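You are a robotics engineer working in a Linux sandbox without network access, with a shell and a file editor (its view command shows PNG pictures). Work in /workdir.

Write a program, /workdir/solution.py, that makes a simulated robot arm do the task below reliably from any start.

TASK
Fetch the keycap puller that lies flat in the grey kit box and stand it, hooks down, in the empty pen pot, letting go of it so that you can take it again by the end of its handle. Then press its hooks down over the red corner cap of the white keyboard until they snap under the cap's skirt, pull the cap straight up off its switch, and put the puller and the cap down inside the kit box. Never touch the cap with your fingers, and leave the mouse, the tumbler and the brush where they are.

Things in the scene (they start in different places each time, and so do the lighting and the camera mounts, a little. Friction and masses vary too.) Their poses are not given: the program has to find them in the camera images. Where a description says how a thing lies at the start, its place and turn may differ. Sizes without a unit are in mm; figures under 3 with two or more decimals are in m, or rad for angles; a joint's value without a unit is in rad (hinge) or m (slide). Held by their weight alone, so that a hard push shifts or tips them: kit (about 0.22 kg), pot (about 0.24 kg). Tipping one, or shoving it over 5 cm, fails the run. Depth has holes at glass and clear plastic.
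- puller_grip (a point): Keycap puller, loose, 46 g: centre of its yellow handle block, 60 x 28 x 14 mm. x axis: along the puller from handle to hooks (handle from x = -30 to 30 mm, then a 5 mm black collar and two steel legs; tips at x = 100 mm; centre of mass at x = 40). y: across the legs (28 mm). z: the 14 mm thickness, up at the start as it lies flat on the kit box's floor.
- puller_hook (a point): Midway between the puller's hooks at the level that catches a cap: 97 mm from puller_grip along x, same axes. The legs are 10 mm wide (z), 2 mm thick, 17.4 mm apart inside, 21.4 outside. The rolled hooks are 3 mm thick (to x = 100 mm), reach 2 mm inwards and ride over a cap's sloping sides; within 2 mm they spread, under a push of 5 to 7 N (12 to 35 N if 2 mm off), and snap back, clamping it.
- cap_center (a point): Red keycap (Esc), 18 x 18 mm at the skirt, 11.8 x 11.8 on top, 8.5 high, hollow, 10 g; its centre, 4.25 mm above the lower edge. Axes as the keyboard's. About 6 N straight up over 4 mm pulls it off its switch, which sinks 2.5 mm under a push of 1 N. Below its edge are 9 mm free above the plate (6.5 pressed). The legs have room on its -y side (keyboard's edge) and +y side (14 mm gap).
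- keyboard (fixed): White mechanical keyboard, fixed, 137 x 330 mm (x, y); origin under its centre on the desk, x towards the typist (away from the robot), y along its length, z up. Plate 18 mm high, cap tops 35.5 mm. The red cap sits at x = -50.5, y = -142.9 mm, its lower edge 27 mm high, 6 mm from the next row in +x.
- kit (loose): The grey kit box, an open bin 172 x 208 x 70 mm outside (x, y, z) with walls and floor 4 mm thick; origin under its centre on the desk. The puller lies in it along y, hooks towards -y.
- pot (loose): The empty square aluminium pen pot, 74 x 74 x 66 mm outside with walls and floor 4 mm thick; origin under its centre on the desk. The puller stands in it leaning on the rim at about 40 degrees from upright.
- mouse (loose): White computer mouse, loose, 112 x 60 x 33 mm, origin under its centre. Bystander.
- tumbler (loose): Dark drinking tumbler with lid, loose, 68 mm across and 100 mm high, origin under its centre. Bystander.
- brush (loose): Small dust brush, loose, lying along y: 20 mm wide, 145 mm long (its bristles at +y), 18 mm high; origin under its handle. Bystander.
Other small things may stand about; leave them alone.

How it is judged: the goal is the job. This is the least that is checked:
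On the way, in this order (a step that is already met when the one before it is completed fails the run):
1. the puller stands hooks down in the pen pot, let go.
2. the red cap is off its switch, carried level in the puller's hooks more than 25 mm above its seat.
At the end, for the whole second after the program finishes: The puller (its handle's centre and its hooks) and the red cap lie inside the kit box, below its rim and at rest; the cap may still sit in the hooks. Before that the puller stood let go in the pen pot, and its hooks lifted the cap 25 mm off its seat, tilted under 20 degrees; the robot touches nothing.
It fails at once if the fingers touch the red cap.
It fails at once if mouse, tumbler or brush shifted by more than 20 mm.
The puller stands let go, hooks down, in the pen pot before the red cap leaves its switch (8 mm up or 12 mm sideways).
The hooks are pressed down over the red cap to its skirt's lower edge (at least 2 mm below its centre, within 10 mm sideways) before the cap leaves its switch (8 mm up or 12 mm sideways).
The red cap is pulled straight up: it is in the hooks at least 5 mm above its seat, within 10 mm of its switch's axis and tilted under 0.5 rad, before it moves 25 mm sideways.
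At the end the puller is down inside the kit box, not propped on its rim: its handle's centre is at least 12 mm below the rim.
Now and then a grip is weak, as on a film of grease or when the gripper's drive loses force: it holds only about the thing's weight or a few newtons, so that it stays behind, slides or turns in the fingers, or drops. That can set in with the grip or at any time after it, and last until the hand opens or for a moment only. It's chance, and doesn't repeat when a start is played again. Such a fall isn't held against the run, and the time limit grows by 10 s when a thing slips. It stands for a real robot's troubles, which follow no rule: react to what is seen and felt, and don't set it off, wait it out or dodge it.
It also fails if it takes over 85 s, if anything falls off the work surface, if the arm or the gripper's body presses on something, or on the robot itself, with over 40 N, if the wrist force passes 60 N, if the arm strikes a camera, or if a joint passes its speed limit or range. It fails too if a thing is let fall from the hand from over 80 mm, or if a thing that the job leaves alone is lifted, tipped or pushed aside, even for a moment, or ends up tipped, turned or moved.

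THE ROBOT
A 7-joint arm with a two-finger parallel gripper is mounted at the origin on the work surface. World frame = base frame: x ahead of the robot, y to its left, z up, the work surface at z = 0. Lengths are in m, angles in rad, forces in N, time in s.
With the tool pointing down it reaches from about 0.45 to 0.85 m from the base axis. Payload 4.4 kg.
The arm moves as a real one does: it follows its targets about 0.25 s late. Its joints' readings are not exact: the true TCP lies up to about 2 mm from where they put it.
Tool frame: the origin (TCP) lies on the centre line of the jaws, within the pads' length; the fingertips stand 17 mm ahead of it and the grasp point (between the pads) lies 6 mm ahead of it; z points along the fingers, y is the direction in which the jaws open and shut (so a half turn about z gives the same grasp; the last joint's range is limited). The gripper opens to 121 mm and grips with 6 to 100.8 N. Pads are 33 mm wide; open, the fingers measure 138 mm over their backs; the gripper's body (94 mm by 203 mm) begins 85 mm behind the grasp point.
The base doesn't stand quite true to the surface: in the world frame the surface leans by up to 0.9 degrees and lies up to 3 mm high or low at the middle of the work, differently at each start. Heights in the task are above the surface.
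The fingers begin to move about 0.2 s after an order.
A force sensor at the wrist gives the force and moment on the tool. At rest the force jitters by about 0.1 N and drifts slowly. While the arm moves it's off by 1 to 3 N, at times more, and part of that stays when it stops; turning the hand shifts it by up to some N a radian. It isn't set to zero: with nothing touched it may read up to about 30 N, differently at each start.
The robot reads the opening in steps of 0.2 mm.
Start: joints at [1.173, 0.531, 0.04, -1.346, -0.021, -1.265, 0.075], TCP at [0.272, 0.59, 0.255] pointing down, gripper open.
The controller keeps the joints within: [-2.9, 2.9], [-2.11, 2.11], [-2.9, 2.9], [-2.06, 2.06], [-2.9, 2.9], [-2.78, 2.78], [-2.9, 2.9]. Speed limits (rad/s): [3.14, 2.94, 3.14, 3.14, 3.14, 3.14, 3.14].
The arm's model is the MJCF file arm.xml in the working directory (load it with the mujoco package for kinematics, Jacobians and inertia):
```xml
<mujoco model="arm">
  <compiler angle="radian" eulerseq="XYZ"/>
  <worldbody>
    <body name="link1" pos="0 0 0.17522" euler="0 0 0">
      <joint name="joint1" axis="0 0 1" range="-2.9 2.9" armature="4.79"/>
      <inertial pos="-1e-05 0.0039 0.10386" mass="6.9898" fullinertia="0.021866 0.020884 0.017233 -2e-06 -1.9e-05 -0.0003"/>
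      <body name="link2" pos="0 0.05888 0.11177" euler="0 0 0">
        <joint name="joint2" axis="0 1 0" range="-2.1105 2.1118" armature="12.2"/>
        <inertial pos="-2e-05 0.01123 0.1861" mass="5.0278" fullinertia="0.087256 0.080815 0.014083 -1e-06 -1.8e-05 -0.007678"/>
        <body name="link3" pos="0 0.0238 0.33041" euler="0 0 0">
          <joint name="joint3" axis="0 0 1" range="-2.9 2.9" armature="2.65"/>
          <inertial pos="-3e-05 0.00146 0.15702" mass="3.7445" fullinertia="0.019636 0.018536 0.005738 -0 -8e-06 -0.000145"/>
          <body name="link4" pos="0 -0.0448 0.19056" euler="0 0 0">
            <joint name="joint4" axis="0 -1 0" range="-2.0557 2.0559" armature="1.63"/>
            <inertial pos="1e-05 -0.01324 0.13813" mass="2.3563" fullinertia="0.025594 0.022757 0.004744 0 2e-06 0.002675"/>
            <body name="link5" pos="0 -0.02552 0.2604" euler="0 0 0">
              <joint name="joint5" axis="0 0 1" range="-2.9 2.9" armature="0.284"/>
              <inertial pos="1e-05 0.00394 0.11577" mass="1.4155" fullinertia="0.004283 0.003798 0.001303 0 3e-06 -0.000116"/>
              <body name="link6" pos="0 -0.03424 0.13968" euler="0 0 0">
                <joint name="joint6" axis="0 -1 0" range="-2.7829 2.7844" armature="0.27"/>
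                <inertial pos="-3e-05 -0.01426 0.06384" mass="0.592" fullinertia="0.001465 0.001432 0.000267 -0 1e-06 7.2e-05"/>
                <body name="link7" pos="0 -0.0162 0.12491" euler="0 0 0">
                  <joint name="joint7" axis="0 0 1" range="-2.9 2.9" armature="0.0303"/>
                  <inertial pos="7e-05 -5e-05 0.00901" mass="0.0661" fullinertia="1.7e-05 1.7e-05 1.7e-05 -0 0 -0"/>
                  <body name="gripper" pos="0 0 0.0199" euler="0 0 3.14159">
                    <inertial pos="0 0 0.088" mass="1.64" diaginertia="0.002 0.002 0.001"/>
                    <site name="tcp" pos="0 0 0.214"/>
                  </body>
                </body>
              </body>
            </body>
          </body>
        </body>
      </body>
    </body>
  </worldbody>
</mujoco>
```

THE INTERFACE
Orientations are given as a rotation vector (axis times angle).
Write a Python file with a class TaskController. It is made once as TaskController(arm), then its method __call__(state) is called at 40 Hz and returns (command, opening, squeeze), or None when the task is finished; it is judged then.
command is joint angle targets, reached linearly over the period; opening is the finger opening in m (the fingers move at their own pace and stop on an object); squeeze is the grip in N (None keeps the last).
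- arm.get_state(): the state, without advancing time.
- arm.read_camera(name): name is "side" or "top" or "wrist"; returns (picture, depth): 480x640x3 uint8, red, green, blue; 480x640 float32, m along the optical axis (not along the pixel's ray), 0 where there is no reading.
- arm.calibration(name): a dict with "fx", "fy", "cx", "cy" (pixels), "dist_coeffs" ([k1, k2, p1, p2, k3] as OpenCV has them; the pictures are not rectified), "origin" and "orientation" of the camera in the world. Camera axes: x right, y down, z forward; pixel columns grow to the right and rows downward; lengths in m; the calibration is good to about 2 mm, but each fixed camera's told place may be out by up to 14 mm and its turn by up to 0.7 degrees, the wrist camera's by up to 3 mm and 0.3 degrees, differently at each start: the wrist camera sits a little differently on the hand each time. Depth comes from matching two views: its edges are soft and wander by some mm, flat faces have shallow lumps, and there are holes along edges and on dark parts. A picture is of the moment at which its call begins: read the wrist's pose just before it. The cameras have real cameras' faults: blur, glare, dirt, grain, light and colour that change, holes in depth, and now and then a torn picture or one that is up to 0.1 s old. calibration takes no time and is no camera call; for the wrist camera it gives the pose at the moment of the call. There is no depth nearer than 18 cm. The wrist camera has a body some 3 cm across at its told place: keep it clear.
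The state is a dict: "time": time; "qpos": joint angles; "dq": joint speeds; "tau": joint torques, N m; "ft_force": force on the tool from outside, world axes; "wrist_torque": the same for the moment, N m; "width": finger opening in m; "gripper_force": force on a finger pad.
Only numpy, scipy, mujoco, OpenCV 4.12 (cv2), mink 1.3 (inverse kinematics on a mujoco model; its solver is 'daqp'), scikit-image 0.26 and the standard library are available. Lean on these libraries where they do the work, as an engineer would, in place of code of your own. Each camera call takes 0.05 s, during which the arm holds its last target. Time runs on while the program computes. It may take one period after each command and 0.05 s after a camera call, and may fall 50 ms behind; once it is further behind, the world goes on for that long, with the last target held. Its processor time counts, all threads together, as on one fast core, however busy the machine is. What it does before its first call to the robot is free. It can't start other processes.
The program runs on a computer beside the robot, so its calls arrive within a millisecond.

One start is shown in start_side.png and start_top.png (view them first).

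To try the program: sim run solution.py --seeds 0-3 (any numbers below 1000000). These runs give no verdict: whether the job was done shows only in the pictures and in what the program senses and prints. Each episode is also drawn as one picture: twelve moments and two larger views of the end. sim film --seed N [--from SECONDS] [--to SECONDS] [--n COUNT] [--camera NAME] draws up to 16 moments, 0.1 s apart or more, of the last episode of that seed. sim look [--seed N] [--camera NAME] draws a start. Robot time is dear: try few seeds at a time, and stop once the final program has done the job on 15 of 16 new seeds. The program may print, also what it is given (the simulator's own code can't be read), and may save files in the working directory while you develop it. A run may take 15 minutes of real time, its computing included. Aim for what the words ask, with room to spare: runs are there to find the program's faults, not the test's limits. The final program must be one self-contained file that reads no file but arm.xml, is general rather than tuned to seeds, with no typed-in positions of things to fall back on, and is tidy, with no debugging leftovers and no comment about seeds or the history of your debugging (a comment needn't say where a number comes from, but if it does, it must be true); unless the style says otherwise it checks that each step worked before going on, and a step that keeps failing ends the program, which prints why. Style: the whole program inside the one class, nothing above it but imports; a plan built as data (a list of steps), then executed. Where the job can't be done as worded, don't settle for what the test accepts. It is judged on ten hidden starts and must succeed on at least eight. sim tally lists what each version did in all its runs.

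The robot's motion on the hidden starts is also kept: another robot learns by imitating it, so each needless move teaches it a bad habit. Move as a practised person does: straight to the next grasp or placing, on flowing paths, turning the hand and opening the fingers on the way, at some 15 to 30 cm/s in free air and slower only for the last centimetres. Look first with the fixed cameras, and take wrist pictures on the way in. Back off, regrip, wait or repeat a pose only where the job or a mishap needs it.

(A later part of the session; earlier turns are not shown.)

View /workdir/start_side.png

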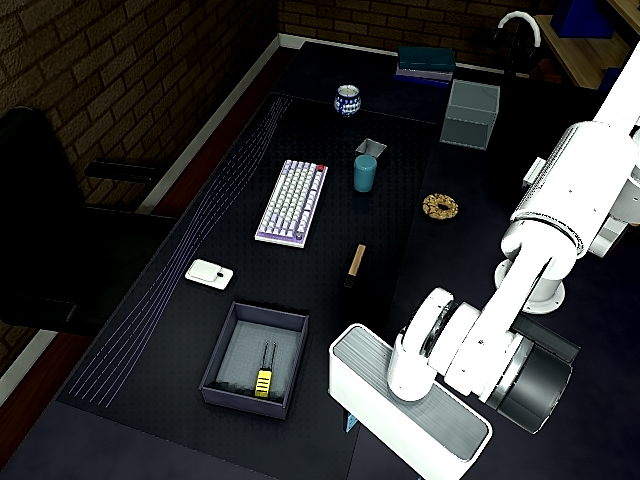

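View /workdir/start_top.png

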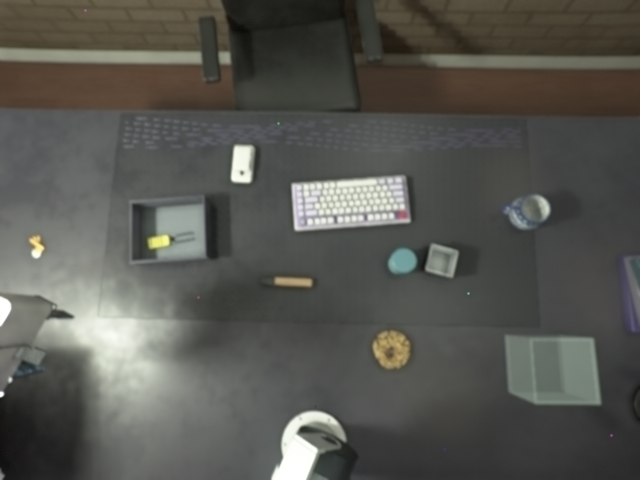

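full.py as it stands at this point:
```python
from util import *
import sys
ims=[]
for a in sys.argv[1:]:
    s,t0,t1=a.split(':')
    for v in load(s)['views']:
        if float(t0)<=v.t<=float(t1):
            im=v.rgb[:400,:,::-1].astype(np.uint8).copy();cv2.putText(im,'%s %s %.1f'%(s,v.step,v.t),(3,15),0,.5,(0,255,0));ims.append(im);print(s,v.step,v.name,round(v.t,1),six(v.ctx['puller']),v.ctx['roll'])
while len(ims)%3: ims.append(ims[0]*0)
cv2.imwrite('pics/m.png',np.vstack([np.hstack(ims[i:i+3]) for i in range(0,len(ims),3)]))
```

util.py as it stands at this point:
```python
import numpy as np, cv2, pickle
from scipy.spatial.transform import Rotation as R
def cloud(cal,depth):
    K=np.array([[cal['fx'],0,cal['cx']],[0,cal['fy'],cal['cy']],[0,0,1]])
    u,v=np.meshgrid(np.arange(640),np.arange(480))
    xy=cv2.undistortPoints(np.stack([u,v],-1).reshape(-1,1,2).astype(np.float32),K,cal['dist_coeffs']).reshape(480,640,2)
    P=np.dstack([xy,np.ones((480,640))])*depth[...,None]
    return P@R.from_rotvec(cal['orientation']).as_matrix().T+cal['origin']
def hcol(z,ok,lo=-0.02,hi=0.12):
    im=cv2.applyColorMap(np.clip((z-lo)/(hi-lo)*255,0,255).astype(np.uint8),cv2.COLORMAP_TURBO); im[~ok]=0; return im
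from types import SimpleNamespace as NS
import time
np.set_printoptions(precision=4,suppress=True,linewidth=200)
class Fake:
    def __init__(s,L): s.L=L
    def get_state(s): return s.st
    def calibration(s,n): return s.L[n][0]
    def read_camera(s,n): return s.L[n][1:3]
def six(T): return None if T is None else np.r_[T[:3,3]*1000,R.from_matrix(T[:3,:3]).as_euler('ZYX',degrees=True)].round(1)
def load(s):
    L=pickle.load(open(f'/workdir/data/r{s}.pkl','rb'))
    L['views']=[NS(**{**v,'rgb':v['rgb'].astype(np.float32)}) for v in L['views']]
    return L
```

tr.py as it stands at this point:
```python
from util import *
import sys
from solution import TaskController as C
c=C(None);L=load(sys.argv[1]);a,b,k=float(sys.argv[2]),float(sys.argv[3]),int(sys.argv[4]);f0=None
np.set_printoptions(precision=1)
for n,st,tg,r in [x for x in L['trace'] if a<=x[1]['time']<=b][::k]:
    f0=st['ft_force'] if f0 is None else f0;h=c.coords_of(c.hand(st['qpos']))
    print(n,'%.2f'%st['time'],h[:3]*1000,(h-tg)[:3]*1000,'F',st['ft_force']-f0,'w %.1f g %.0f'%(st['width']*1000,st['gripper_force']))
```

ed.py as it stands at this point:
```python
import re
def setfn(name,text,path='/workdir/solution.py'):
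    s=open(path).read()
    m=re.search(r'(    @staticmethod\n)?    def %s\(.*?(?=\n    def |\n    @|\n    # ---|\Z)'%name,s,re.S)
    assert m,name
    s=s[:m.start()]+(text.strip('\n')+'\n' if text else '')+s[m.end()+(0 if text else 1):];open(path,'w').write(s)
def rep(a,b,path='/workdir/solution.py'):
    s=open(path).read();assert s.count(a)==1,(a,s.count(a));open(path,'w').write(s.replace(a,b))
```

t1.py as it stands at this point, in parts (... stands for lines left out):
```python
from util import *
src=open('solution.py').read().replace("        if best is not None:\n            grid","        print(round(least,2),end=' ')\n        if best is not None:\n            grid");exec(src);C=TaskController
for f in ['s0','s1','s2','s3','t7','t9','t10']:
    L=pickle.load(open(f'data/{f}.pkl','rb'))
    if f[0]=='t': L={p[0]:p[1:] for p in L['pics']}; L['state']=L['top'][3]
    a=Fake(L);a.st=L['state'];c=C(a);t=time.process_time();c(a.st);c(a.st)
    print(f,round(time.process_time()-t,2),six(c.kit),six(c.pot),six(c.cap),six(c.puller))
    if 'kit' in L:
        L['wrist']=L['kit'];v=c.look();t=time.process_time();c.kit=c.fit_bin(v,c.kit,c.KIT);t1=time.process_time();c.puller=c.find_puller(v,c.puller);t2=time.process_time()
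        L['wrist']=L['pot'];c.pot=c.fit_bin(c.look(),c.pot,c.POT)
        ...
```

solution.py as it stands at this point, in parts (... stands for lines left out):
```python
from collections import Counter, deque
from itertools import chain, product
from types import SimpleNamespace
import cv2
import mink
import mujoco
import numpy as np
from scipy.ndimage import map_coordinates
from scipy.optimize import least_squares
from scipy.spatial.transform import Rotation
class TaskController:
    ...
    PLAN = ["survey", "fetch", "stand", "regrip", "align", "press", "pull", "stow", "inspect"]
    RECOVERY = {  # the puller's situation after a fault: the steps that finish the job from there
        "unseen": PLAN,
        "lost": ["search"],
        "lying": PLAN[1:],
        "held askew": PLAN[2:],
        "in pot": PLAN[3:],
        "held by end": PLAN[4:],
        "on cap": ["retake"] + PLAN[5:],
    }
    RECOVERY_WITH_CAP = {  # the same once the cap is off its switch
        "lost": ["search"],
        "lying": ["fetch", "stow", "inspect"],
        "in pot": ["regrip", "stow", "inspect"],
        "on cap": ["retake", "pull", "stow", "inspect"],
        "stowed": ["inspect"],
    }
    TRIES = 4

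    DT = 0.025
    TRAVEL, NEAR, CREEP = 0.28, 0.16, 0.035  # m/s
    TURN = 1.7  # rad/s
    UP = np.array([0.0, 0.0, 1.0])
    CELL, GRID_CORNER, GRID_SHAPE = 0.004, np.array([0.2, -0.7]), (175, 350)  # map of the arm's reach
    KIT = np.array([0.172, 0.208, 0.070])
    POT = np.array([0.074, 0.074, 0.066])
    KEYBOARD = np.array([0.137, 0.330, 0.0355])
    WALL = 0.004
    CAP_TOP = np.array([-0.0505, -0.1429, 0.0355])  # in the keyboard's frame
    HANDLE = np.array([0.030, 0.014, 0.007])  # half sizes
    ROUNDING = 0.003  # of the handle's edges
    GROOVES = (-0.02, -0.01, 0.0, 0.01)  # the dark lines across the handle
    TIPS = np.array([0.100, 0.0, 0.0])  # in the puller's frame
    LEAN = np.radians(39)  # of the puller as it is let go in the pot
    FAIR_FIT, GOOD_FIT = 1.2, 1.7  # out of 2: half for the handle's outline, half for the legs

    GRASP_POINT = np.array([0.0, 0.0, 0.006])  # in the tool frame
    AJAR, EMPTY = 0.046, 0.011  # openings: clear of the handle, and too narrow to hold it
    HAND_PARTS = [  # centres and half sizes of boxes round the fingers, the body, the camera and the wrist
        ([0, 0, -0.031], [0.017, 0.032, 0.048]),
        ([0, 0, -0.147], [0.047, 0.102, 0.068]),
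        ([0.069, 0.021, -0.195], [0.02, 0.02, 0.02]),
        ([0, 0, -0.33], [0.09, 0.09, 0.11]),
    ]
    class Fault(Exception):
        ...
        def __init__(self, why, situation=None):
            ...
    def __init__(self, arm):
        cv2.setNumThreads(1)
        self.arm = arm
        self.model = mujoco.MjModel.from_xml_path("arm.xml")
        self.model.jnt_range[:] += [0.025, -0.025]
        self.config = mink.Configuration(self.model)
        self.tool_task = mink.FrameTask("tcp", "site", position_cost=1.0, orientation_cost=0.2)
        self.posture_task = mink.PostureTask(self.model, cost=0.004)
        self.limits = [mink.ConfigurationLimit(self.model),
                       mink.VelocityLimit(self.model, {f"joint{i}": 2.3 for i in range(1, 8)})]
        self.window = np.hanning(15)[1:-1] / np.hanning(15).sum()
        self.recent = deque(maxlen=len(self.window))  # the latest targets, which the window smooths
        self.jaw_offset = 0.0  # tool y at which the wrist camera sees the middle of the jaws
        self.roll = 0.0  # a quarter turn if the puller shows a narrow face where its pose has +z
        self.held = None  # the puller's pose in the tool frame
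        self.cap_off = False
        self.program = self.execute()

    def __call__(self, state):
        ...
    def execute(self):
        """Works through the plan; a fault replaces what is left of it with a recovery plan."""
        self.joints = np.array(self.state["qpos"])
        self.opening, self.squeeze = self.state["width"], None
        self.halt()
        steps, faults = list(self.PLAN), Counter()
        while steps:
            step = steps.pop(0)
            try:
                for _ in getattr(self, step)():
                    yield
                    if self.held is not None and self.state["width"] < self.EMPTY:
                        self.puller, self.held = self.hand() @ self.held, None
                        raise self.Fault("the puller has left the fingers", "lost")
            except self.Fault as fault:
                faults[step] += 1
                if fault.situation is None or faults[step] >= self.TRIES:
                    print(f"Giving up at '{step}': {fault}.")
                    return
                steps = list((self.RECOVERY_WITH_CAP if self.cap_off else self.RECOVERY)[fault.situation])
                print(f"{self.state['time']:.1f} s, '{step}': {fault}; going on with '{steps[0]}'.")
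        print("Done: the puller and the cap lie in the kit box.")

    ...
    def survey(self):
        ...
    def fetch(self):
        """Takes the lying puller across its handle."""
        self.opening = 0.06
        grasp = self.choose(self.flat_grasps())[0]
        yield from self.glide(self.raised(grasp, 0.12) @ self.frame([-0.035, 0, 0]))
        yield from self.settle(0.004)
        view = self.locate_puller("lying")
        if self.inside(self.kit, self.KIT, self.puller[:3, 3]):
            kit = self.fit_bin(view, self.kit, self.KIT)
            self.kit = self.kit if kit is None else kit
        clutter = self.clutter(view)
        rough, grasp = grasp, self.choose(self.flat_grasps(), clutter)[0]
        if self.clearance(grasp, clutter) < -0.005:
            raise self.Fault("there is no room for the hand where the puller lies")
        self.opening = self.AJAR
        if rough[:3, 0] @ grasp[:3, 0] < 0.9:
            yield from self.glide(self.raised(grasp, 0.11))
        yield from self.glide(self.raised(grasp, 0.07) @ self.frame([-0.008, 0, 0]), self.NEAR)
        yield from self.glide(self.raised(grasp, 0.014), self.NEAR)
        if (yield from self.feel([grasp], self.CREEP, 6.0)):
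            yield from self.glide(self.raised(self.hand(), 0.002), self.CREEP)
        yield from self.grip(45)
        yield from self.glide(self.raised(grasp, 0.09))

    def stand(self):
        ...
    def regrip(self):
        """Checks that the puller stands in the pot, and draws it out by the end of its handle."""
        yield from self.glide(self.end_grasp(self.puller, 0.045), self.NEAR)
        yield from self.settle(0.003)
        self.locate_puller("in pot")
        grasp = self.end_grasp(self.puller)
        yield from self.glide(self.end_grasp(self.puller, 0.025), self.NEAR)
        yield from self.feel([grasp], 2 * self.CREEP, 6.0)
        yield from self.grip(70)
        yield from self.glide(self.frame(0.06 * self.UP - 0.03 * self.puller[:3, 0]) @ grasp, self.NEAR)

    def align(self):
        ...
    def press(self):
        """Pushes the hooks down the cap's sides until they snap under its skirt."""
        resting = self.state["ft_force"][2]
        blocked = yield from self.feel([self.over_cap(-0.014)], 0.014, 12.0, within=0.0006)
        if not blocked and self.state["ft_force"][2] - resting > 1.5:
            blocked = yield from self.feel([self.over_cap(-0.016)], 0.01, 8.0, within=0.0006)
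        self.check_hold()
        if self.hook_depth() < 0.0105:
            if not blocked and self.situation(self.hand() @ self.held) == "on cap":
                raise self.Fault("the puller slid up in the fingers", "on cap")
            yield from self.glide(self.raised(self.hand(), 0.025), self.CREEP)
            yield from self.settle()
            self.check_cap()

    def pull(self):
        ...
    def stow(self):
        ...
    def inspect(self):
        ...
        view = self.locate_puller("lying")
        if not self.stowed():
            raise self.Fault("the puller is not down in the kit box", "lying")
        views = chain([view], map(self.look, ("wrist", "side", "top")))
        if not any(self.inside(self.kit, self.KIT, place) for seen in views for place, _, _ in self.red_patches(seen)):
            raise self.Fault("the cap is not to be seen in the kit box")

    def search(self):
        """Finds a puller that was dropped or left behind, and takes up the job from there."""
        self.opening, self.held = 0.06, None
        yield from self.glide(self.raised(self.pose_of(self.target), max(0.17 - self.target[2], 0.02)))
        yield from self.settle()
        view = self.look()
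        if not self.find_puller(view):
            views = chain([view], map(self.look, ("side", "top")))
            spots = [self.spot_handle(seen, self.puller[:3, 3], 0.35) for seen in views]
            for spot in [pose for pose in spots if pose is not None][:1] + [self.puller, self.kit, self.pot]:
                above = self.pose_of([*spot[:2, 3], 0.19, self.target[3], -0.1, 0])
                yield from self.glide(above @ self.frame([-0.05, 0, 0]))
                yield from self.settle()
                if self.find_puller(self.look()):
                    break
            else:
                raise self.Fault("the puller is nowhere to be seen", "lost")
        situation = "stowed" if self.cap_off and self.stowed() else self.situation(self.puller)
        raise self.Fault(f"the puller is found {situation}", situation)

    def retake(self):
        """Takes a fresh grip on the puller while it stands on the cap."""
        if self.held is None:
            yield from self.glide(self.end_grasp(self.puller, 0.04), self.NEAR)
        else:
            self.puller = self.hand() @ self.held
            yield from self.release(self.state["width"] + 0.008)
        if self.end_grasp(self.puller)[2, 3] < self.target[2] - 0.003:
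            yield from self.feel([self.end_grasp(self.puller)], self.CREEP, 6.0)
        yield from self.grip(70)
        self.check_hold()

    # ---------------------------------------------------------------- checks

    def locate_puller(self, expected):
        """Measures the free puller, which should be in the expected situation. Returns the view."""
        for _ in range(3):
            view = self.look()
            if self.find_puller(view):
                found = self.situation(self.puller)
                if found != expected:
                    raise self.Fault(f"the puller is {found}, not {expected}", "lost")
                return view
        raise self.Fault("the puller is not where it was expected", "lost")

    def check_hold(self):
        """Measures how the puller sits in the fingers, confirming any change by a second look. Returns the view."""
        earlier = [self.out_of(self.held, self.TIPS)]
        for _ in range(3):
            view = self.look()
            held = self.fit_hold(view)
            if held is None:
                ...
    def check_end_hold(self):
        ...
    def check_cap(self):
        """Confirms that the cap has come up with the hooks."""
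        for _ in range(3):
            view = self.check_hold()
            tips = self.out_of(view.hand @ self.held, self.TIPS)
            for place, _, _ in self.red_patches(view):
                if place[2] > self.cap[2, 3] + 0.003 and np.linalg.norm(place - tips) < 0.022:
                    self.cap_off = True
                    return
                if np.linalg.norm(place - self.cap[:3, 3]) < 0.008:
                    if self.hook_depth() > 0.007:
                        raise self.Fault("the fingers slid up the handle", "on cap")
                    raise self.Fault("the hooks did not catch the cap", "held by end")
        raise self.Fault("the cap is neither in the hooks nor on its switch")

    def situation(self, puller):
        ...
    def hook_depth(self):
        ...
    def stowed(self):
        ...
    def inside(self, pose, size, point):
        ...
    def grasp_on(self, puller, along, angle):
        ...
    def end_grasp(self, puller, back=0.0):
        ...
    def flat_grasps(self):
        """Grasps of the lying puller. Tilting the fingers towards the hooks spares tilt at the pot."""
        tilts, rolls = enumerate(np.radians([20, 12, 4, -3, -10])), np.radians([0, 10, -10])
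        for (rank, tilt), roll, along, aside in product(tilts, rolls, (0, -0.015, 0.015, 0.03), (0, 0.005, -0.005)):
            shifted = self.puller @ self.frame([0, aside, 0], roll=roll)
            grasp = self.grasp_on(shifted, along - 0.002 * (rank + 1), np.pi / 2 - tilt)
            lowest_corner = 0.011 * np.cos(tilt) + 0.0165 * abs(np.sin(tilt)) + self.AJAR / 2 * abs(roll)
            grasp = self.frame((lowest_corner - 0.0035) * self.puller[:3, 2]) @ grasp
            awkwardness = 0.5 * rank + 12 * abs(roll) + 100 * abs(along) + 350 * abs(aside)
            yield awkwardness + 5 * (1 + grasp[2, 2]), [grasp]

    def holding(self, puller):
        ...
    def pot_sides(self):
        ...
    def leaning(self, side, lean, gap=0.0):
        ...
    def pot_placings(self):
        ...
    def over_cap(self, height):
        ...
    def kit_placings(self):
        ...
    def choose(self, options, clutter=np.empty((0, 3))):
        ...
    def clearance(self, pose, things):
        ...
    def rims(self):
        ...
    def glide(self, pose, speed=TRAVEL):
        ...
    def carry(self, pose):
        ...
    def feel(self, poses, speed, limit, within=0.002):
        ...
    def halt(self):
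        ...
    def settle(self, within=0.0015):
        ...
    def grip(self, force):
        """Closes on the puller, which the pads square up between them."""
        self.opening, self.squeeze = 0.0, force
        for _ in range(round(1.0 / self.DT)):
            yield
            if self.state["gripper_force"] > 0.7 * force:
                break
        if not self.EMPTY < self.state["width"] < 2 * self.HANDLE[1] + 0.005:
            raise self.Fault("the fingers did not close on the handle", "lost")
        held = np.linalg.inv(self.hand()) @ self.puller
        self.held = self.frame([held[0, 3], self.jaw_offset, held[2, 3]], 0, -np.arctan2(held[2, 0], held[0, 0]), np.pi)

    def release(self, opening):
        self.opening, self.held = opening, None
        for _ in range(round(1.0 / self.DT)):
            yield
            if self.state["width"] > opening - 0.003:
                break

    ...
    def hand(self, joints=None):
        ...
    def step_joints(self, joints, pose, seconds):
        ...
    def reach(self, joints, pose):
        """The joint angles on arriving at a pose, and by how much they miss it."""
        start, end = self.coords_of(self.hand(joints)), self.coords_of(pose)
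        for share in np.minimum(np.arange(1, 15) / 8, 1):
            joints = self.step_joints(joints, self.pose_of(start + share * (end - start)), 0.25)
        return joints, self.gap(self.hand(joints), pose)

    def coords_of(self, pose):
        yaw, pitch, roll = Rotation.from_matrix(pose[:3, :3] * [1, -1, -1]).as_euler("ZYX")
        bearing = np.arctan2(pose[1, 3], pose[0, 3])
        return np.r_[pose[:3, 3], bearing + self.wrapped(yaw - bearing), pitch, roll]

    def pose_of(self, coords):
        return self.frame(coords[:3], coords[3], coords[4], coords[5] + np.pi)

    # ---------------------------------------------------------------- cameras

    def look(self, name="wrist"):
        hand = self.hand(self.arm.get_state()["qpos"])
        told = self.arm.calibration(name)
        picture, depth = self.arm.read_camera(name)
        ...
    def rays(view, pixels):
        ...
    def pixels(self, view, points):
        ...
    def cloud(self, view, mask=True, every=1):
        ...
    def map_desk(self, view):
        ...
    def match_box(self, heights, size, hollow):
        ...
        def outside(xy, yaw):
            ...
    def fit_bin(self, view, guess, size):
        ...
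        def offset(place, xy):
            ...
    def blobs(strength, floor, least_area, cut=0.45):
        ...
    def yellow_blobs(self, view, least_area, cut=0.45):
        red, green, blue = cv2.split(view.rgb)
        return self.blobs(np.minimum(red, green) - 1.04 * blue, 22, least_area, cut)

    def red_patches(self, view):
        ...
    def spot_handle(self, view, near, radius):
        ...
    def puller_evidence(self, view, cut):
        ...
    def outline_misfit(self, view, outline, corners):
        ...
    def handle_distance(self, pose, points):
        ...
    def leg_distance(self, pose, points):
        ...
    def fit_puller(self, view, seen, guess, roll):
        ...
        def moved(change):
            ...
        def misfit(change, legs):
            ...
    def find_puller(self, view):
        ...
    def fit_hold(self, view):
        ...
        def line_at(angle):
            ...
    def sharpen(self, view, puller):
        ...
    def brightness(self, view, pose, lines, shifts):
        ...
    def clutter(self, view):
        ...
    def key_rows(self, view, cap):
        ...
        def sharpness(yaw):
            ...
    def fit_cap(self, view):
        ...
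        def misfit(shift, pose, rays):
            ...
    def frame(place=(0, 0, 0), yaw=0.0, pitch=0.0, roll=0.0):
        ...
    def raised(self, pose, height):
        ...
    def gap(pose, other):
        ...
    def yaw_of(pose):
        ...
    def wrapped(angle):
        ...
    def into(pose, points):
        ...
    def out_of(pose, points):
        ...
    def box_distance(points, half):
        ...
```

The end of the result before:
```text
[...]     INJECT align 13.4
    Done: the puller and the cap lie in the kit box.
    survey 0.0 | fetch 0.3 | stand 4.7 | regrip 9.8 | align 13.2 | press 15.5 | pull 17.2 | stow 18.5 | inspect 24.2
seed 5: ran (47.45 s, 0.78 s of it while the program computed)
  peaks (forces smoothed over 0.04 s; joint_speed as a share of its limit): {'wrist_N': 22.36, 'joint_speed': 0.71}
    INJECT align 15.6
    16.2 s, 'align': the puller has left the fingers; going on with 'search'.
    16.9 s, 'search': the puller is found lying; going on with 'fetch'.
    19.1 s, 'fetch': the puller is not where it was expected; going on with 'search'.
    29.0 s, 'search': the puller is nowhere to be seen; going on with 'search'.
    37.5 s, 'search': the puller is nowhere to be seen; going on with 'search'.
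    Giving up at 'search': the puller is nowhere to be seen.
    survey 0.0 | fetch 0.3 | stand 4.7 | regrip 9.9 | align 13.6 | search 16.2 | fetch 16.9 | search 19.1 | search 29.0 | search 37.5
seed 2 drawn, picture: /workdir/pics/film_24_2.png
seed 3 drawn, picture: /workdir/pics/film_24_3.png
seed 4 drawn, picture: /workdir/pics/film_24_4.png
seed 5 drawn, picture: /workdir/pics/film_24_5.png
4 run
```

```bash
cd /workdir; export OPENBLAS_NUM_THREADS=1; cp data/r3.pkl data/r3d.pkl; cp data/r5.pkl data/r5d.pkl; python fits.py 3 5 | cut -c1-230 | awk '$3<22' ; python full.py 3:7:13.5 3:15:15.65 3:27:30 5:16:19.05 >/dev/null; python - <<'E'
from util import *
for s in(3,5):
    T=load(s)['trace'];F=np.array([x[1]['ft_force'] for x in T]);d=np.linalg.norm(F[8:]-F[:-8],axis=1);print(s,[(T[i+8][0],round(T[i+8][1]['time'],1),round(d[i])) for i in np.flatnonzero(d>6)][::3])
E
```

View /workdir/pics/m.png

View /workdir/pics/film_24_5.png

```text
3 fetch 3.0 [1.99] free [ 568.5  256.6   12.1 -132.7    1.     3.2] 0.03s
3 stand 8.0 []  pot [ 436.4 -258.9   -3.4   -6.7    0.     0. ] 0.02s
3 stand 8.0 []  pot [ 436.6 -258.6   -3.3   -6.9    0.     0. ] 0.02s
3 stand 8.0 []  pot [ 436.6 -258.7   -3.3   -6.9    0.     0. ] 0.02s
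3 regrip 12.2 [0.14, 0.0, 0.0, 1.11, 0.43, 1.13, 0.16, 0.0, 0.4, 1.31, 0.42, 1.13] free [385.9 -13.    2.6 -88.6  -3.   -2.3] pot [ 436.3 -257.1   -3.1   -7.1    0.     0. ] 0.18s
3 search 13.3 [0.49, 0.5, 0.5, 1.24, 1.2, 0.68] free [393.6   0.1   2.7 -91.2  -4.8  -8.9] 0.08s
3 fetch 15.6 [-0.26, -0.26, -0.26, 0.08, -0.06, -0.16, -0.38, -0.16, -0.16, 0.25, 0.04, 0.04] free [393.6   0.1   2.7 -91.2  -4.8  -8.9] 0.21s
3 fetch 15.6 [-0.36, -0.43, -0.43, 0.03, 0.03, -0.31, -0.3, -0.18, -0.28, 0.25, 0.25, -0.03] free [393.6   0.1   2.7 -91.2  -4.8  -8.9] 0.20s
3 fetch 15.6 [-0.55, -0.32, -0.42, 0.5, 0.46, -0.36, -0.41, -0.42, -0.42, 0.58, 0.67, -0.13] free [393.6   0.1   2.7 -91.2  -4.8  -8.9] 0.23s
3 search 17.1 [-0.32, -0.3, -0.3, 0.36, 0.36, -0.27, -0.35, -0.22, -0.22, 0.7, 0.3, -0.05] free [393.6   0.1   2.7 -91.2  -4.8  -8.9] 0.19s
3 search 18.3 [-0.46, -0.48, -0.35, -0.34, -0.47, -0.43, -1.14, -1.1, -0.78, -0.76, -0.76, -0.54, -0.03, -0.05, 0.07, -0.28, -0.15, -0.14] free [393.6   0.1   2.7 -91.2  -4.8  -8.9] 0.28s
3 search 19.1 [-0.44, -0.51, -0.41, -0.37, -0.58, -0.38, -0.06, -0.06, 0.03, -0.24, -0.36, -0.26] free [393.6   0.1   2.7 -91.2  -4.8  -8.9] 0.19s
3 search 21.0 [0.29, 0.09, 0.29, 0.43, 0.5, 0.7, -0.32, 1.12, 0.92, 0.92, -0.48, -0.82, 0.34, 0.35, 0.64, 0.35, 0.35, 0.56, -0.32, 0.79, 0.6, 0.46, -0.26, -0.53] free [393.6   0.1   2.7 -91.2  -4.8  -8.9] 0.37s
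5 fetch 2.3 [2.0] free [386.  245.5  13.8  47.2   1.5   0.1] 0.03s
5 stand 7.6 [[-0.0, 0.1]] tips [106.4  -0.1  21.5] ang 86.5 (was [105.    0.   22.2]) pot [ 452.9 -282.5   -5.1  -15.6    0.     0. ] 0.03s
5 regrip 11.6 [1.77] free [ 440.8 -316.5   75.9   75.6   47.7    1. ] pot [ 451.6 -280.    -3.7  -14.9    0.     0. ] 0.05s
5 align 15.5 [[-0.5, -0.5]] tips [ 39.7   0.4 113.7] ang 20.1 (was [ 39.5  -0.1 113.9]) cap [595.  -94.   31.   -3.5   0.    0. ] 0.04s
5 search 16.9 [2.0] free [580.6 -87.3 113.9 -39.4  88.2 -29.3] 0.03s
5 fetch 19.1 [] free [580.6 -87.3 113.9 -39.4  88.2 -29.3] 0.04s
5 fetch 19.1 [] free [580.6 -87.3 113.9 -39.4  88.2 -29.3] 0.04s
5 fetch 19.1 [] free [580.6 -87.3 113.9 -39.4  88.2 -29.3] 0.04s
5 search 20.5 [-0.17, -0.3, -0.3, -0.42, -0.42, -0.42, -0.1, -0.19, -0.09, -0.42, -0.42, -0.42] free [580.6 -87.3 113.9 -39.4  88.2 -29.3] 0.17s
3 [('fetch', 31.5, 8), ('fetch', 31.6, 23), ('search', 31.6, 18), ('search', 31.7, 7), ('search', 31.8, 11), ('search', 31.9, 22), ('search', 32.0, 15)]
5 [('search', 16.3, 18), ('search', 16.4, 24), ('search', 16.4, 22), ('search', 16.5, 19), ('search', 16.6, 24), ('search', 16.7, 16)]
```

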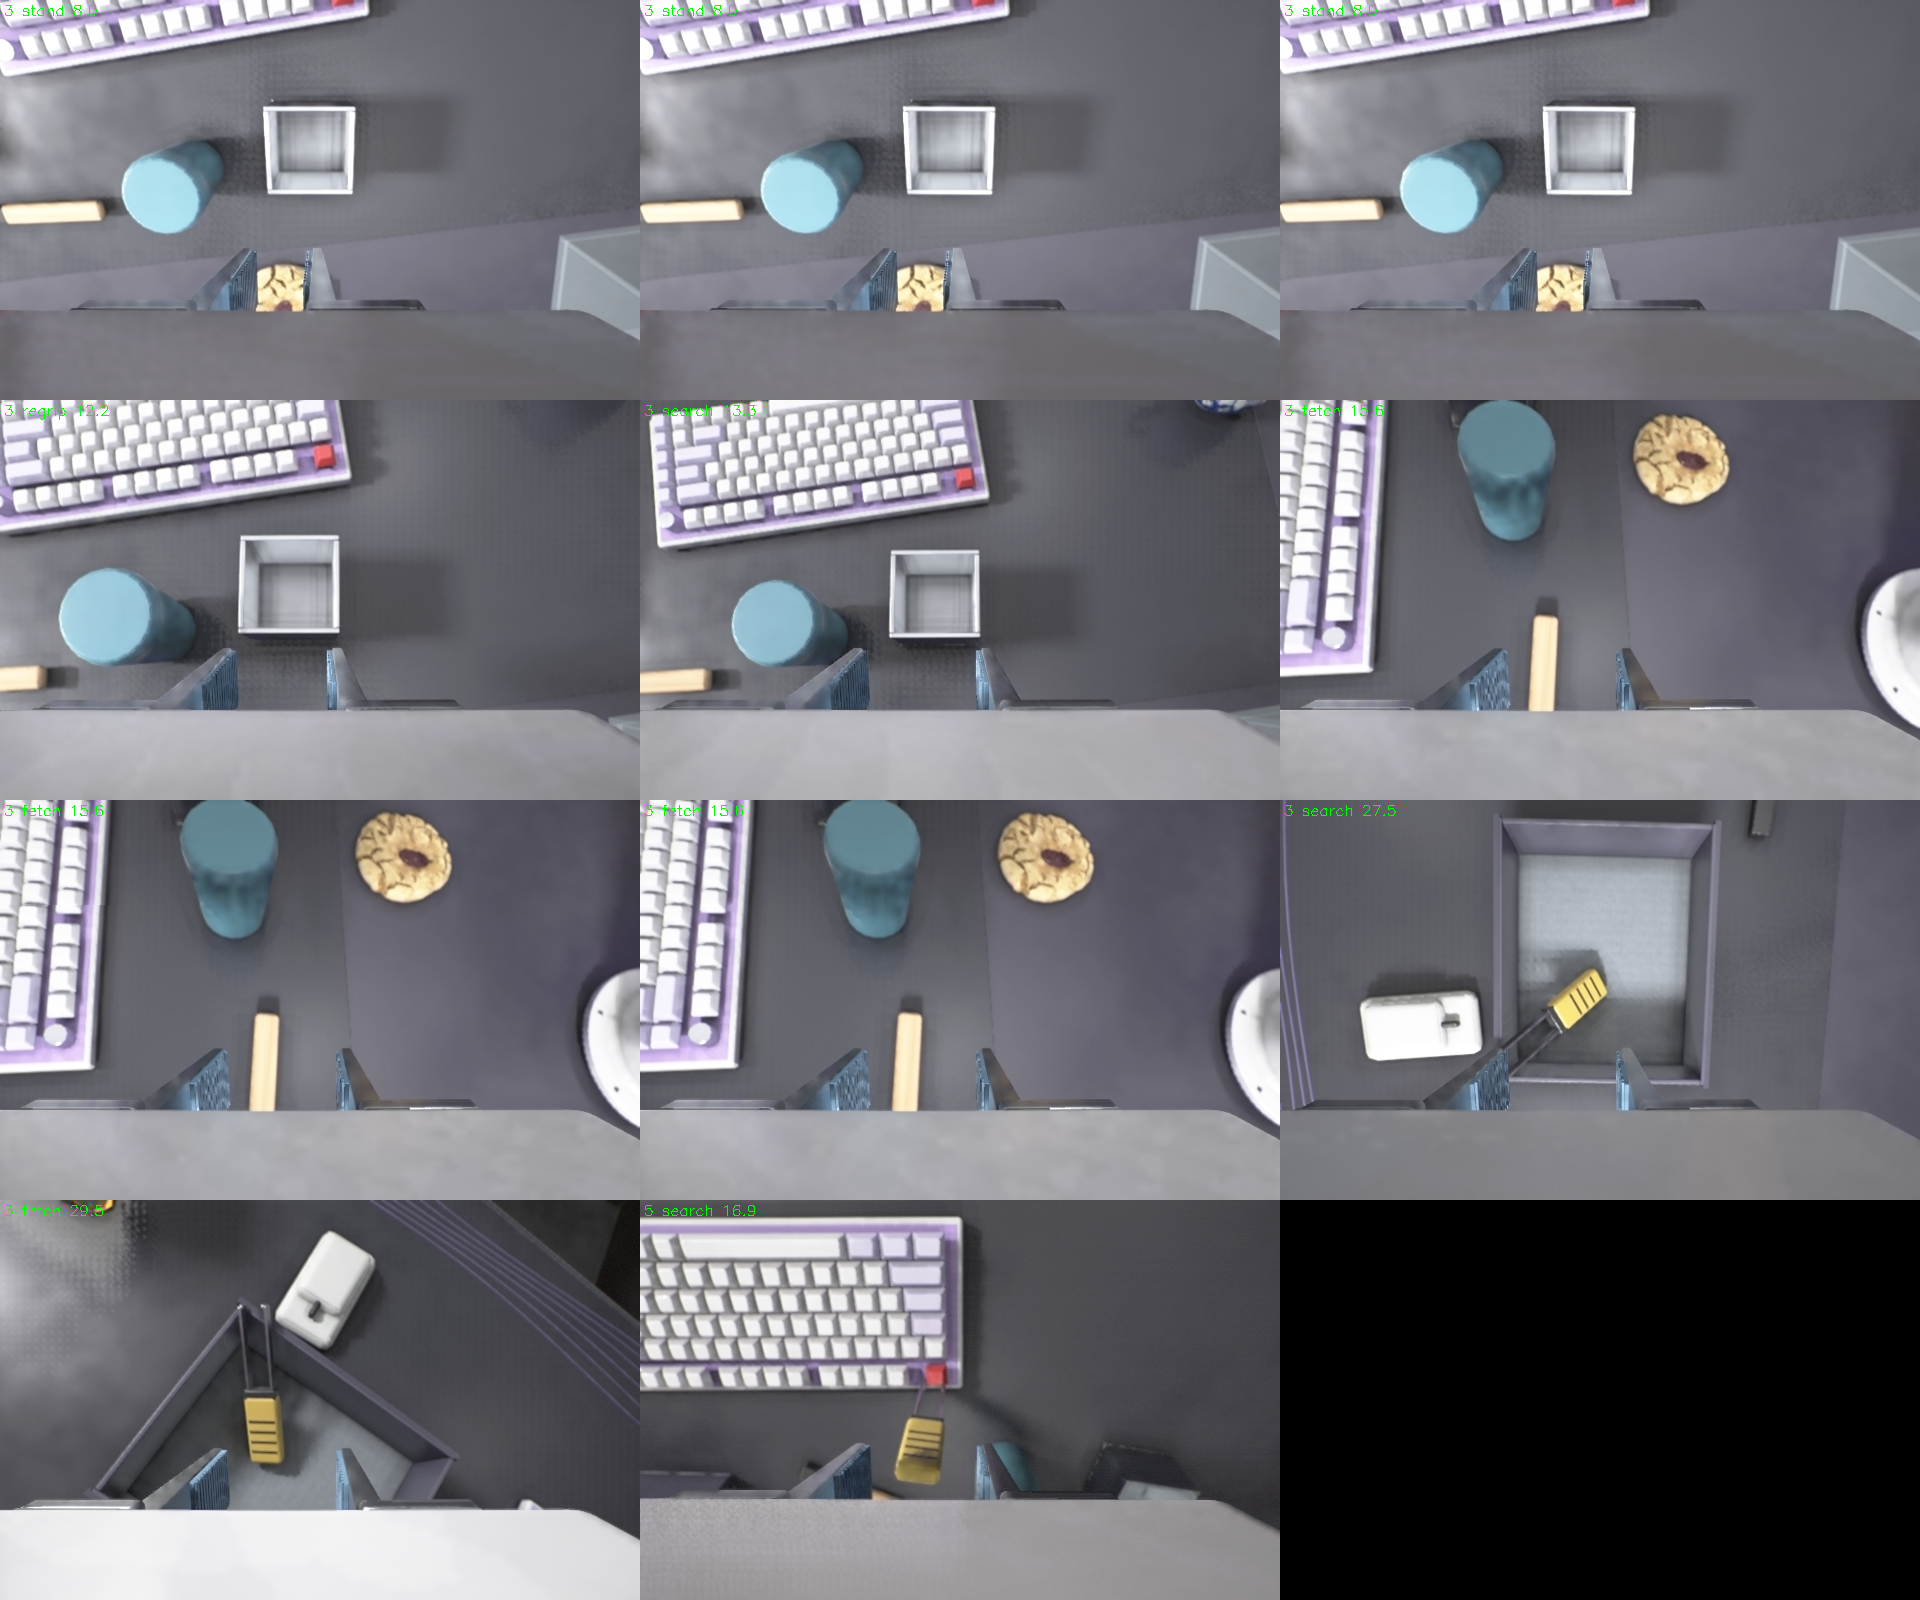

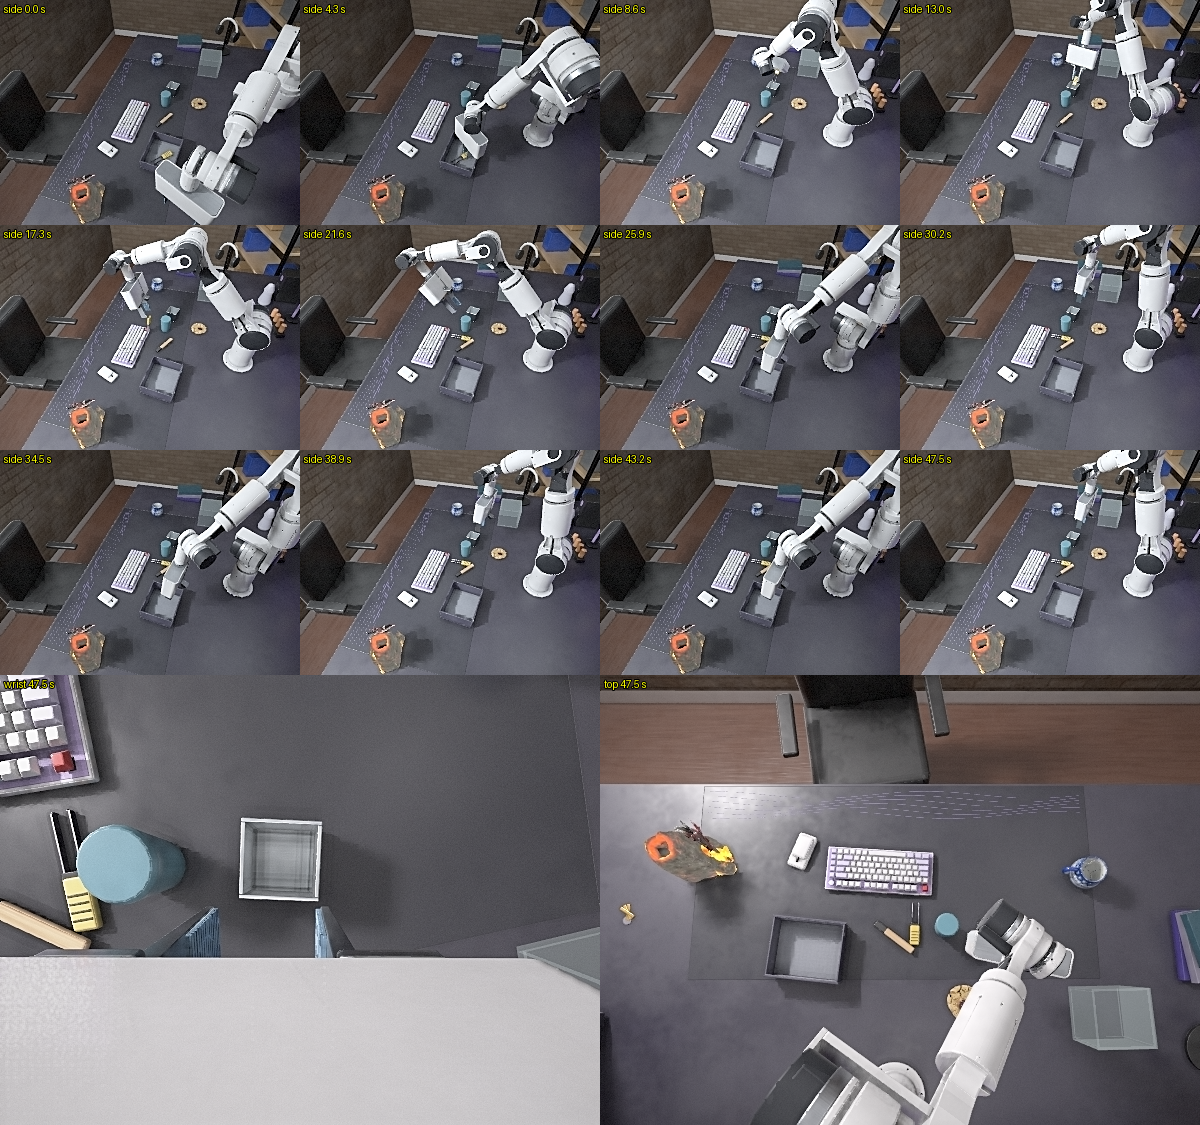

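```bash
cd /workdir; export OPENBLAS_NUM_THREADS=1; python fits.py 3 | tail -3 | cut -c1-200; python tr.py 3 30.3 32.3 3; sim film --seed 3 --from 30.2 --to 32.4 --n 8 --camera wrist
```

```text
3 search 27.5 [-0.46, 1.7] free [569.8 263.8  29.3  42.9 -30.5 -25.2] 0.06s
3 fetch 29.5 [1.82] free [568.8 266.2  29.5  43.4 -30.4 -25.1] 0.04s
3 search 32.7 [1.81] free [567.  267.5  28.5  41.2 -30.8 -17.8] 0.04s
fetch 30.32 [542.1 252.  111.1] [-9.1 -7.9 57. ] F [0. 0. 0.] w 46.0 g 0
fetch 30.39 [544.5 254.2 100.6] [-6.6 -5.6 49. ] F [0.1 0.2 0. ] w 46.0 g 0
fetch 30.47 [546.6 256.   89.8] [-4.6 -3.9 40.9] F [ 0.6 -0.3 -0.4] w 46.0 g 0
fetch 30.54 [548.4 257.7  79.4] [-2.7 -2.2 33.1] F [ 0.9  0.3 -0.7] w 46.0 g 0
fetch 30.62 [549.7 258.8  69.8] [-1.5 -1.  26.1] F [ 0.4  0.1 -0.4] w 46.0 g 0
fetch 30.69 [550.2 259.3  62. ] [-0.9 -0.6 20.9] F [ 0.7  1.  -0.3] w 46.0 g 0
fetch 30.77 [550.5 259.5  56.3] [-0.6 -0.4 15.3] F [0.4 0.5 0. ] w 46.0 g 0
fetch 30.84 [550.7 259.5  52.2] [-0.5 -0.4 11.1] F [0.6 1.1 0.1] w 46.0 g 0
fetch 30.92 [550.6 259.4  48.8] [-0.6 -0.5  7.8] F [ 0.5  0.6 -0.1] w 46.0 g 0
fetch 30.99 [550.5 259.4  46. ] [-0.6 -0.5  5. ] F [0.2 1.  0.1] w 46.0 g 0
fetch 31.07 [550.5 259.9  43.9] [-0.6  0.   2.9] F [ 0.5  0.8 -0.2] w 46.0 g 0
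fetch 31.14 [550.5 260.4  42.4] [-0.6  0.6  1.4] F [ 0.2  1.  -0.1] w 46.0 g 0
fetch 31.22 [550.9 260.2  41.8] [-0.2  0.4  0.7] F [ 0.1  1.1 -0.1] w 46.0 g 0
fetch 31.29 [551.6 259.9  41.7] [0.4 0.  0.7] F [0.5 1.  0. ] w 46.0 g 0
fetch 31.37 [551.8 259.7  41.6] [ 0.6 -0.1  0.6] F [ 0.3  0.9 -0.2] w 42.4 g 0
fetch 31.44 [551.6 259.7  41.5] [ 0.5 -0.2  0.4] F [ 0.5  0.8 -0.1] w 32.0 g 0
fetch 31.52 [551.7 259.8  41.6] [ 0.6 -0.1  0.5] F [-3.9 -0.3 12.3] w 20.3 g 18
fetch 31.59 [553.5 259.6  43.1] [  2.4  -0.2 -18.7] F [-4.7 -0.8 19.3] w 12.2 g 39
search 31.67 [553.8 259.9  43.7] [  2.7   0.  -38.6] F [-4.  -0.7 16.8] w 10.8 g 38
search 31.74 [553.6 260.   44. ] [  2.5   0.1 -58.5] F [-3.9 -0.7 16.1] w 10.2 g 38
search 31.82 [552.8 260.   45.4] [  1.6   0.2 -77.4] F [-2.5  1.8  7.8] w 8.6 g 35
search 31.89 [550.9 259.5  50. ] [ -0.2  -0.4 -93. ] F [ 0.1  0.7 -2.9] w 10.8 g 0
search 31.97 [550.2 259.2  60.5] [  -0.9   -0.7 -102.7] F [-0.1  0.3 -1.7] w 21.4 g 0
search 32.04 [550.8 259.5  76. ] [ -0.3  -0.4 -94. ] F [-0.5 -0.2 -0.9] w 33.3 g 0
search 32.12 [551.4 260.   93.9] [  0.2   0.2 -76.1] F [0.2 0.9 0.5] w 45.5 g 0
search 32.19 [551.7 260.6 112.8] [  0.5   0.8 -57.2] F [-0.5  0.7  0.1] w 56.2 g 0
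search 32.27 [551.9 261.2 131.1] [  0.8   1.3 -38.9] F [1.3 1.1 1.2] w 59.2 g 0
picture: /workdir/pics/part_0_3.png
```

```bash
cd /workdir; export OPENBLAS_NUM_THREADS=1; python - <<'E'
from ed import *
rep('''        return self.blobs(np.minimum(red, green) - 1.04 * blue, 22, least_area, cut)''',
'''        orange = np.maximum(red - green, 0)  # tells wood from the handle
        return self.blobs(np.minimum(red, green) - 1.04 * blue - 0.7 * orange, 20, least_area, cut)''')
rep("= 1.2, 1.7","= 1.45, 1.7")
rep('''                        self.puller, self.held = self.hand() @ self.held, None
''','''                        self.puller, self.held = self.hand() @ self.held, None
                        self.halt()
''')
rep('''                faults[step] += 1
                if fault.situation is None or faults[step] >= self.TRIES:''','''                faults[step, fault.situation] += 1
                if fault.situation is None or faults[step, fault.situation] >= self.TRIES:''')
rep('''        "on cap": ["retake"] + PLAN[5:],''','''        "upright": ["retake"] + PLAN[5:],''')
rep('''        "on cap": ["retake", "pull",''','''        "upright": ["retake", "pull",''')
rep('''            if not blocked and self.situation(self.hand() @ self.held) == "on cap":
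                raise self.Fault("the puller slid up in the fingers", "on cap")''','''            if not blocked and self.on_cap():
                raise self.Fault("the puller slid up in the fingers", "upright")''')
rep('''"the fingers slid up the handle", "on cap"''','''"the fingers slid up the handle", "upright"''')
setfn('situation','''
    def situation(self):
        if self.puller[2, 0] < -0.4 and self.inside(self.pot, self.POT + 0.01, self.out_of(self.puller, self.TIPS)):
            return "in pot"
        return "upright" if self.puller[2, 0] < -0.85 else "lying"

    def on_cap(self):
        """Whether the held puller rests on the cap squarely enough to stay there by itself."""
        puller = self.hand() @ self.held
        x, y, z = self.into(self.cap, self.out_of(puller, self.TIPS))
        return puller[2, 0] < -0.997 and np.hypot(x, y) < 0.004 and z < -0.001
''')
rep("found = self.situation(self.puller)","found = self.situation()")
setfn('search','''
    def search(self):
        """Finds a puller that was dropped or left behind, and takes up the job from there."""
        self.opening, self.held = self.WIDE, None
        yield from self.glide(self.raised(self.pose_of(self.target), max(0.17 - self.target[2], 0.02)))
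        yield from self.settle()
        places = self.places_to_look()
        while not (self.find_puller(self.look()) or self.find_puller(self.look())):
            place = next(places, None)
            if place is None:
                raise self.Fault("the puller is nowhere to be seen")
            height = self.tall[np.linalg.norm(self.tall[:, :2] - place, axis=1) < 0.18, 2].max(initial=0.13) + 0.06
            above = self.pose_of([*place, height, self.target[3], 0, 0])
            yield from self.glide(above @ self.frame([-0.04, 0, 0]))
            yield from self.settle(0.004)
        situation = "stowed" if self.cap_off and self.stowed() else self.situation()
        raise self.Fault(f"the puller is found {situation}", situation)

    def places_to_look(self):
        """Where the fixed cameras see a handle, else likely places. They look anew once the arm has moved."""
        last, spotted = self.puller[:3, 3], []
        for likely in (self.puller, self.kit, self.pot, self.cap):
            for name in ("top", "side"):
                spot = self.spot_handle(self.look(name), last, 0.4)
                if spot is not None and all(np.linalg.norm(spot[:2, 3] - old) > 0.05 for old in spotted):
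                    spotted.append(spot[:2, 3])
                    yield spot[:2, 3]
            yield likely[:2, 3]
''')
setfn('retake','''
    def retake(self):
        """Takes a fresh grip on the puller where it stands upright, as a rule on the cap."""
        if self.held is None:
            yield from self.glide(self.end_grasp(self.puller, 0.045), self.NEAR)
            yield from self.settle()
            self.locate_puller("upright")
        else:
            self.puller = self.hand() @ self.held
            yield from self.release(self.state["width"] + 0.012)
        if self.end_grasp(self.puller)[2, 3] < self.target[2] - 0.003:
            yield from self.feel([self.end_grasp(self.puller)], self.CREEP, 6.0)
        yield from self.grip(70)
        self.check_hold()
        if not (self.cap_off or self.stood and self.on_cap()):
            yield from self.back_off()

    def back_off(self):
        """Lifts hooks that seem not to have caught. Goes on only if the cap has come along after all."""
        yield from self.glide(self.raised(self.hand(), 0.025), self.CREEP)
        if not self.stood:
            raise self.Fault("the puller has yet to stand in the pot", "held askew")
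        yield from self.settle()
        if np.linalg.norm(self.target[:2] - self.cap[:2, 3]) > 0.06:
            raise self.Fault("the puller stood away from the cap", "held by end")
        self.check_cap()
''')
rep('''            yield from self.glide(self.raised(self.hand(), 0.025), self.CREEP)
            yield from self.settle()
            self.check_cap()
''','''            yield from self.back_off()
''')
rep("        self.cap_off = False\n","        self.stood = self.cap_off = False\n")
rep('''        self.locate_puller("in pot")
''','''        self.locate_puller("in pot")
        self.stood = True
''')
rep("self.opening = 0.06\n","self.opening = self.WIDE\n")
rep("AJAR, EMPTY = 0.046, 0.011  # openings: clear of the handle, and too narrow to hold it","WIDE, AJAR, EMPTY = 0.06, 0.046, 0.011  # openings: out of the view, clear of the handle, thinner than it")
rep('''        for _ in range(round(1.0 / self.DT)):
            yield
            if self.state["gripper_force"] > 0.7 * force:
''','''        for _ in range(round(1.0 / self.DT)):
            width = self.state["width"]
            yield
            if self.state["gripper_force"] > 0.7 * force and width - self.state["width"] < 0.0005:
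''')
rep('''        for (rank, tilt), roll, along''','''        deeper = min(0.06 * (1 - self.puller[2, 2]), 0.007)  # there is room under a puller that is propped up
        for (rank, tilt), roll, along''')
rep("(lowest_corner - 0.0035)","(lowest_corner - 0.0035 - deeper)")
setfn('coords_of','''
    def coords_of(self, pose):
        """Coords of a hand pose, the yaw wound to suit the last joint unless the hand is nearly there already."""
        yaw, pitch, roll = Rotation.from_matrix(pose[:3, :3] * [1, -1, -1]).as_euler("ZYX")
        centre = np.arctan2(pose[1, 3], pose[0, 3])
        if self.recent and abs(self.wrapped(yaw - self.target[3])) < 0.4:
            centre = self.target[3]
        return np.r_[pose[:3, 3], centre + self.wrapped(yaw - centre), pitch, roll]
''')
E
python fits.py 0 1 2 3d 4 5d 6d 7 11 | grep free | sed 's/pot \[.*\]//' | python -c "
import sys,re
for l in sys.stdin:
    a=l.split();sc=eval(re.search(r'\[.*?\]',l).group());print(*a[:3],max(sc,default=None),end=' | ')"; echo; python t1.py | grep -v '^   [gp]' | cut -c1-20,120-200
python - <<'E'
from util import *
from solution import TaskController as C
for f in ['s0','s1','s2','s3','t7','t9','t10']:
    L=pickle.load(open(f'data/{f}.pkl','rb'))
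    if f[0]=='t': L={p[0]:p[1:] for p in L['pics']}; L['state']=L['top'][3]
    a=Fake(L);a.st=L['state'];c=C(a);c(a.st);print(f,six(c.puller),six(c.spot_handle(c.look('side'),c.kit[:3,3],.12)))
for s in ('5d','6d','11'):
  for v in load(s)['views']:
    if v.name!='wrist': print(s,v.name,round(v.t,1),six(c.spot_handle(v,np.array([.5,.1,0]),.4)))
E
```

```text
0 fetch 2.5 1.84 | 0 regrip 12.1 1.98 | 0 stow 30.4 2.0 | 1 fetch 2.7 2.0 | 1 regrip 11.5 1.99 | 1 inspect 26.1 2.0 | 2 fetch 2.0 2.0 | 2 search 7.2 1.89 | 2 fetch 8.6 1.97 | 2 regrip 16.2 1.98 | 2 inspect 30.0 1.99 | 3d fetch 3.0 1.99 | 3d regrip 12.2 None | 3d search 13.3 None | 3d fetch 15.6 0.94 | 3d fetch 15.6 0.69 | 3d fetch 15.6 0.99 | 3d search 17.1 1.11 | 3d search 18.3 0.04 | 3d search 19.1 0.09 | 3d search 21.0 1.07 | 3d search 23.9 None | 3d search 24.6 None | 3d search 27.5 1.6 | 3d fetch 29.5 1.8 | 3d search 32.7 1.82 | 4 fetch 2.5 2.0 | 4 regrip 11.2 2.0 | 4 inspect 24.8 2.0 | 5d fetch 2.3 2.0 | 5d regrip 11.6 1.76 | 5d search 16.9 2.0 | 5d fetch 19.1 1.19 | 5d fetch 19.1 1.59 | 5d fetch 19.1 1.19 | 5d search 20.5 1.68 | 5d search 22.8 1.98 | 5d search 24.0 None | 5d search 26.2 1.47 | 5d search 29.0 1.54 | 5d search 29.7 1.84 | 5d search 31.3 2.0 | 5d search 32.5 None | 5d search 34.8 1.46 | 5d search 37.5 1.54 | 5d search 38.2 1.76 | 5d search 39.8 1.98 | 5d search 41.0 None | 5d search 43.2 1.56 | 5d search 46.0 1.62 | 6d fetch 2.3 1.98 | 6d regrip 11.1 1.97 | 6d search 20.8 -1.37 | 6d search 22.2 1.98 | 6d fetch 23.8 1.91 | 6d fetch 23.8 1.97 | 6d fetch 23.8 2.0 | 6d inspect 31.3 2.0 | 6d inspect 31.3 2.0 | 7 fetch 2.5 1.99 | 7 regrip 11.6 1.97 | 7 inspect 27.5 1.96 | 11 fetch 3.0 2.0 | 11 regrip 13.5 2.0 | 11 inspect 28.9 2.0 | 
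0.02 0.26 0.11 s0 0.     0.     0. ] [504.6 271.1  20.3  85.2   0.    0. ]
s0 [504.6 271.1  20.3  85.2   0.    0. ] [492.4 271.8   7.   85.7   0.    0. ]
s1 [457.9 231.8   7.  -89.    0.    0. ] [458.4 217.7   7.4 -91.4   0.    0. ]
s2 [475.9 389.7  18.   51.8   0.    0. ] [478.5 401.2  18.2  52.6   0.    0. ]
s3 [ 566.8  247.8   14.4 -133.4    0.     0. ] [ 572.7  258.1   10.9 -134.4    0.     0. ]
t7 [386.6 211.3  10.4  42.    0.    0. ] [389.  225.9  18.2  41.5   0.    0. ]
t9 [506.7 427.    7.  -96.7   0.    0. ] [506.7 427.    7.  -96.7   0.    0. ]
t10 [510.7 450.2  21.4 -88.6   0.    0. ] [516.6 466.9  13.7 -78.4   0.    0. ]
5d top 0.0 [ 384.9  243.1    9.5 -134.3    0.     0. ]
5d side 20.5 [453.8 -48.6   7.    1.5   0.    0. ]
5d top 20.5 None
5d side 29.7 [199.3 102.2 702.4 -77.7   0.    0. ]
5d top 29.7 [450.  -59.7   7.   -5.2   0.    0. ]
5d side 38.2 [449.9 -44.7   7.   36.7   0.    0. ]
5d top 38.2 [449.9 -59.8   7.   -5.6   0.    0. ]
6d top 0.0 [557.  292.3   9.7 -72.3   0.    0. ]
6d side 20.8 [ 500.1  153.9   26.3 -176.4    0.     0. ]
6d top 20.8 [ 509.7  129.8    8.8 -178.6    0.     0. ]
6d side 31.3 [580.2 312.   27.2 -81.9   0.    0. ]
6d top 31.3 [576.5 292.7  10.1 -84.4   0.    0. ]
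11 top 0.0 None
11 side 0.0 [ 469.5  445.9   10.4 -131.3    0.     0. ]
Traceback (most recent call last):
  File "/workdir/t1.py", line 13, in <module>
    g=c.choose(c.flat_grasps())[0];c.joints,m=c.reach(c.joints,g);c.target=c.coords_of(g);print('   grasp',c.target,c.joints,round(m,4),round(c.clearance(g),3))
                                                                                                                                              ~~~~~~~~~~~^^^
TypeError: TaskController.clearance() missing 1 required positional argument: 'things'
```

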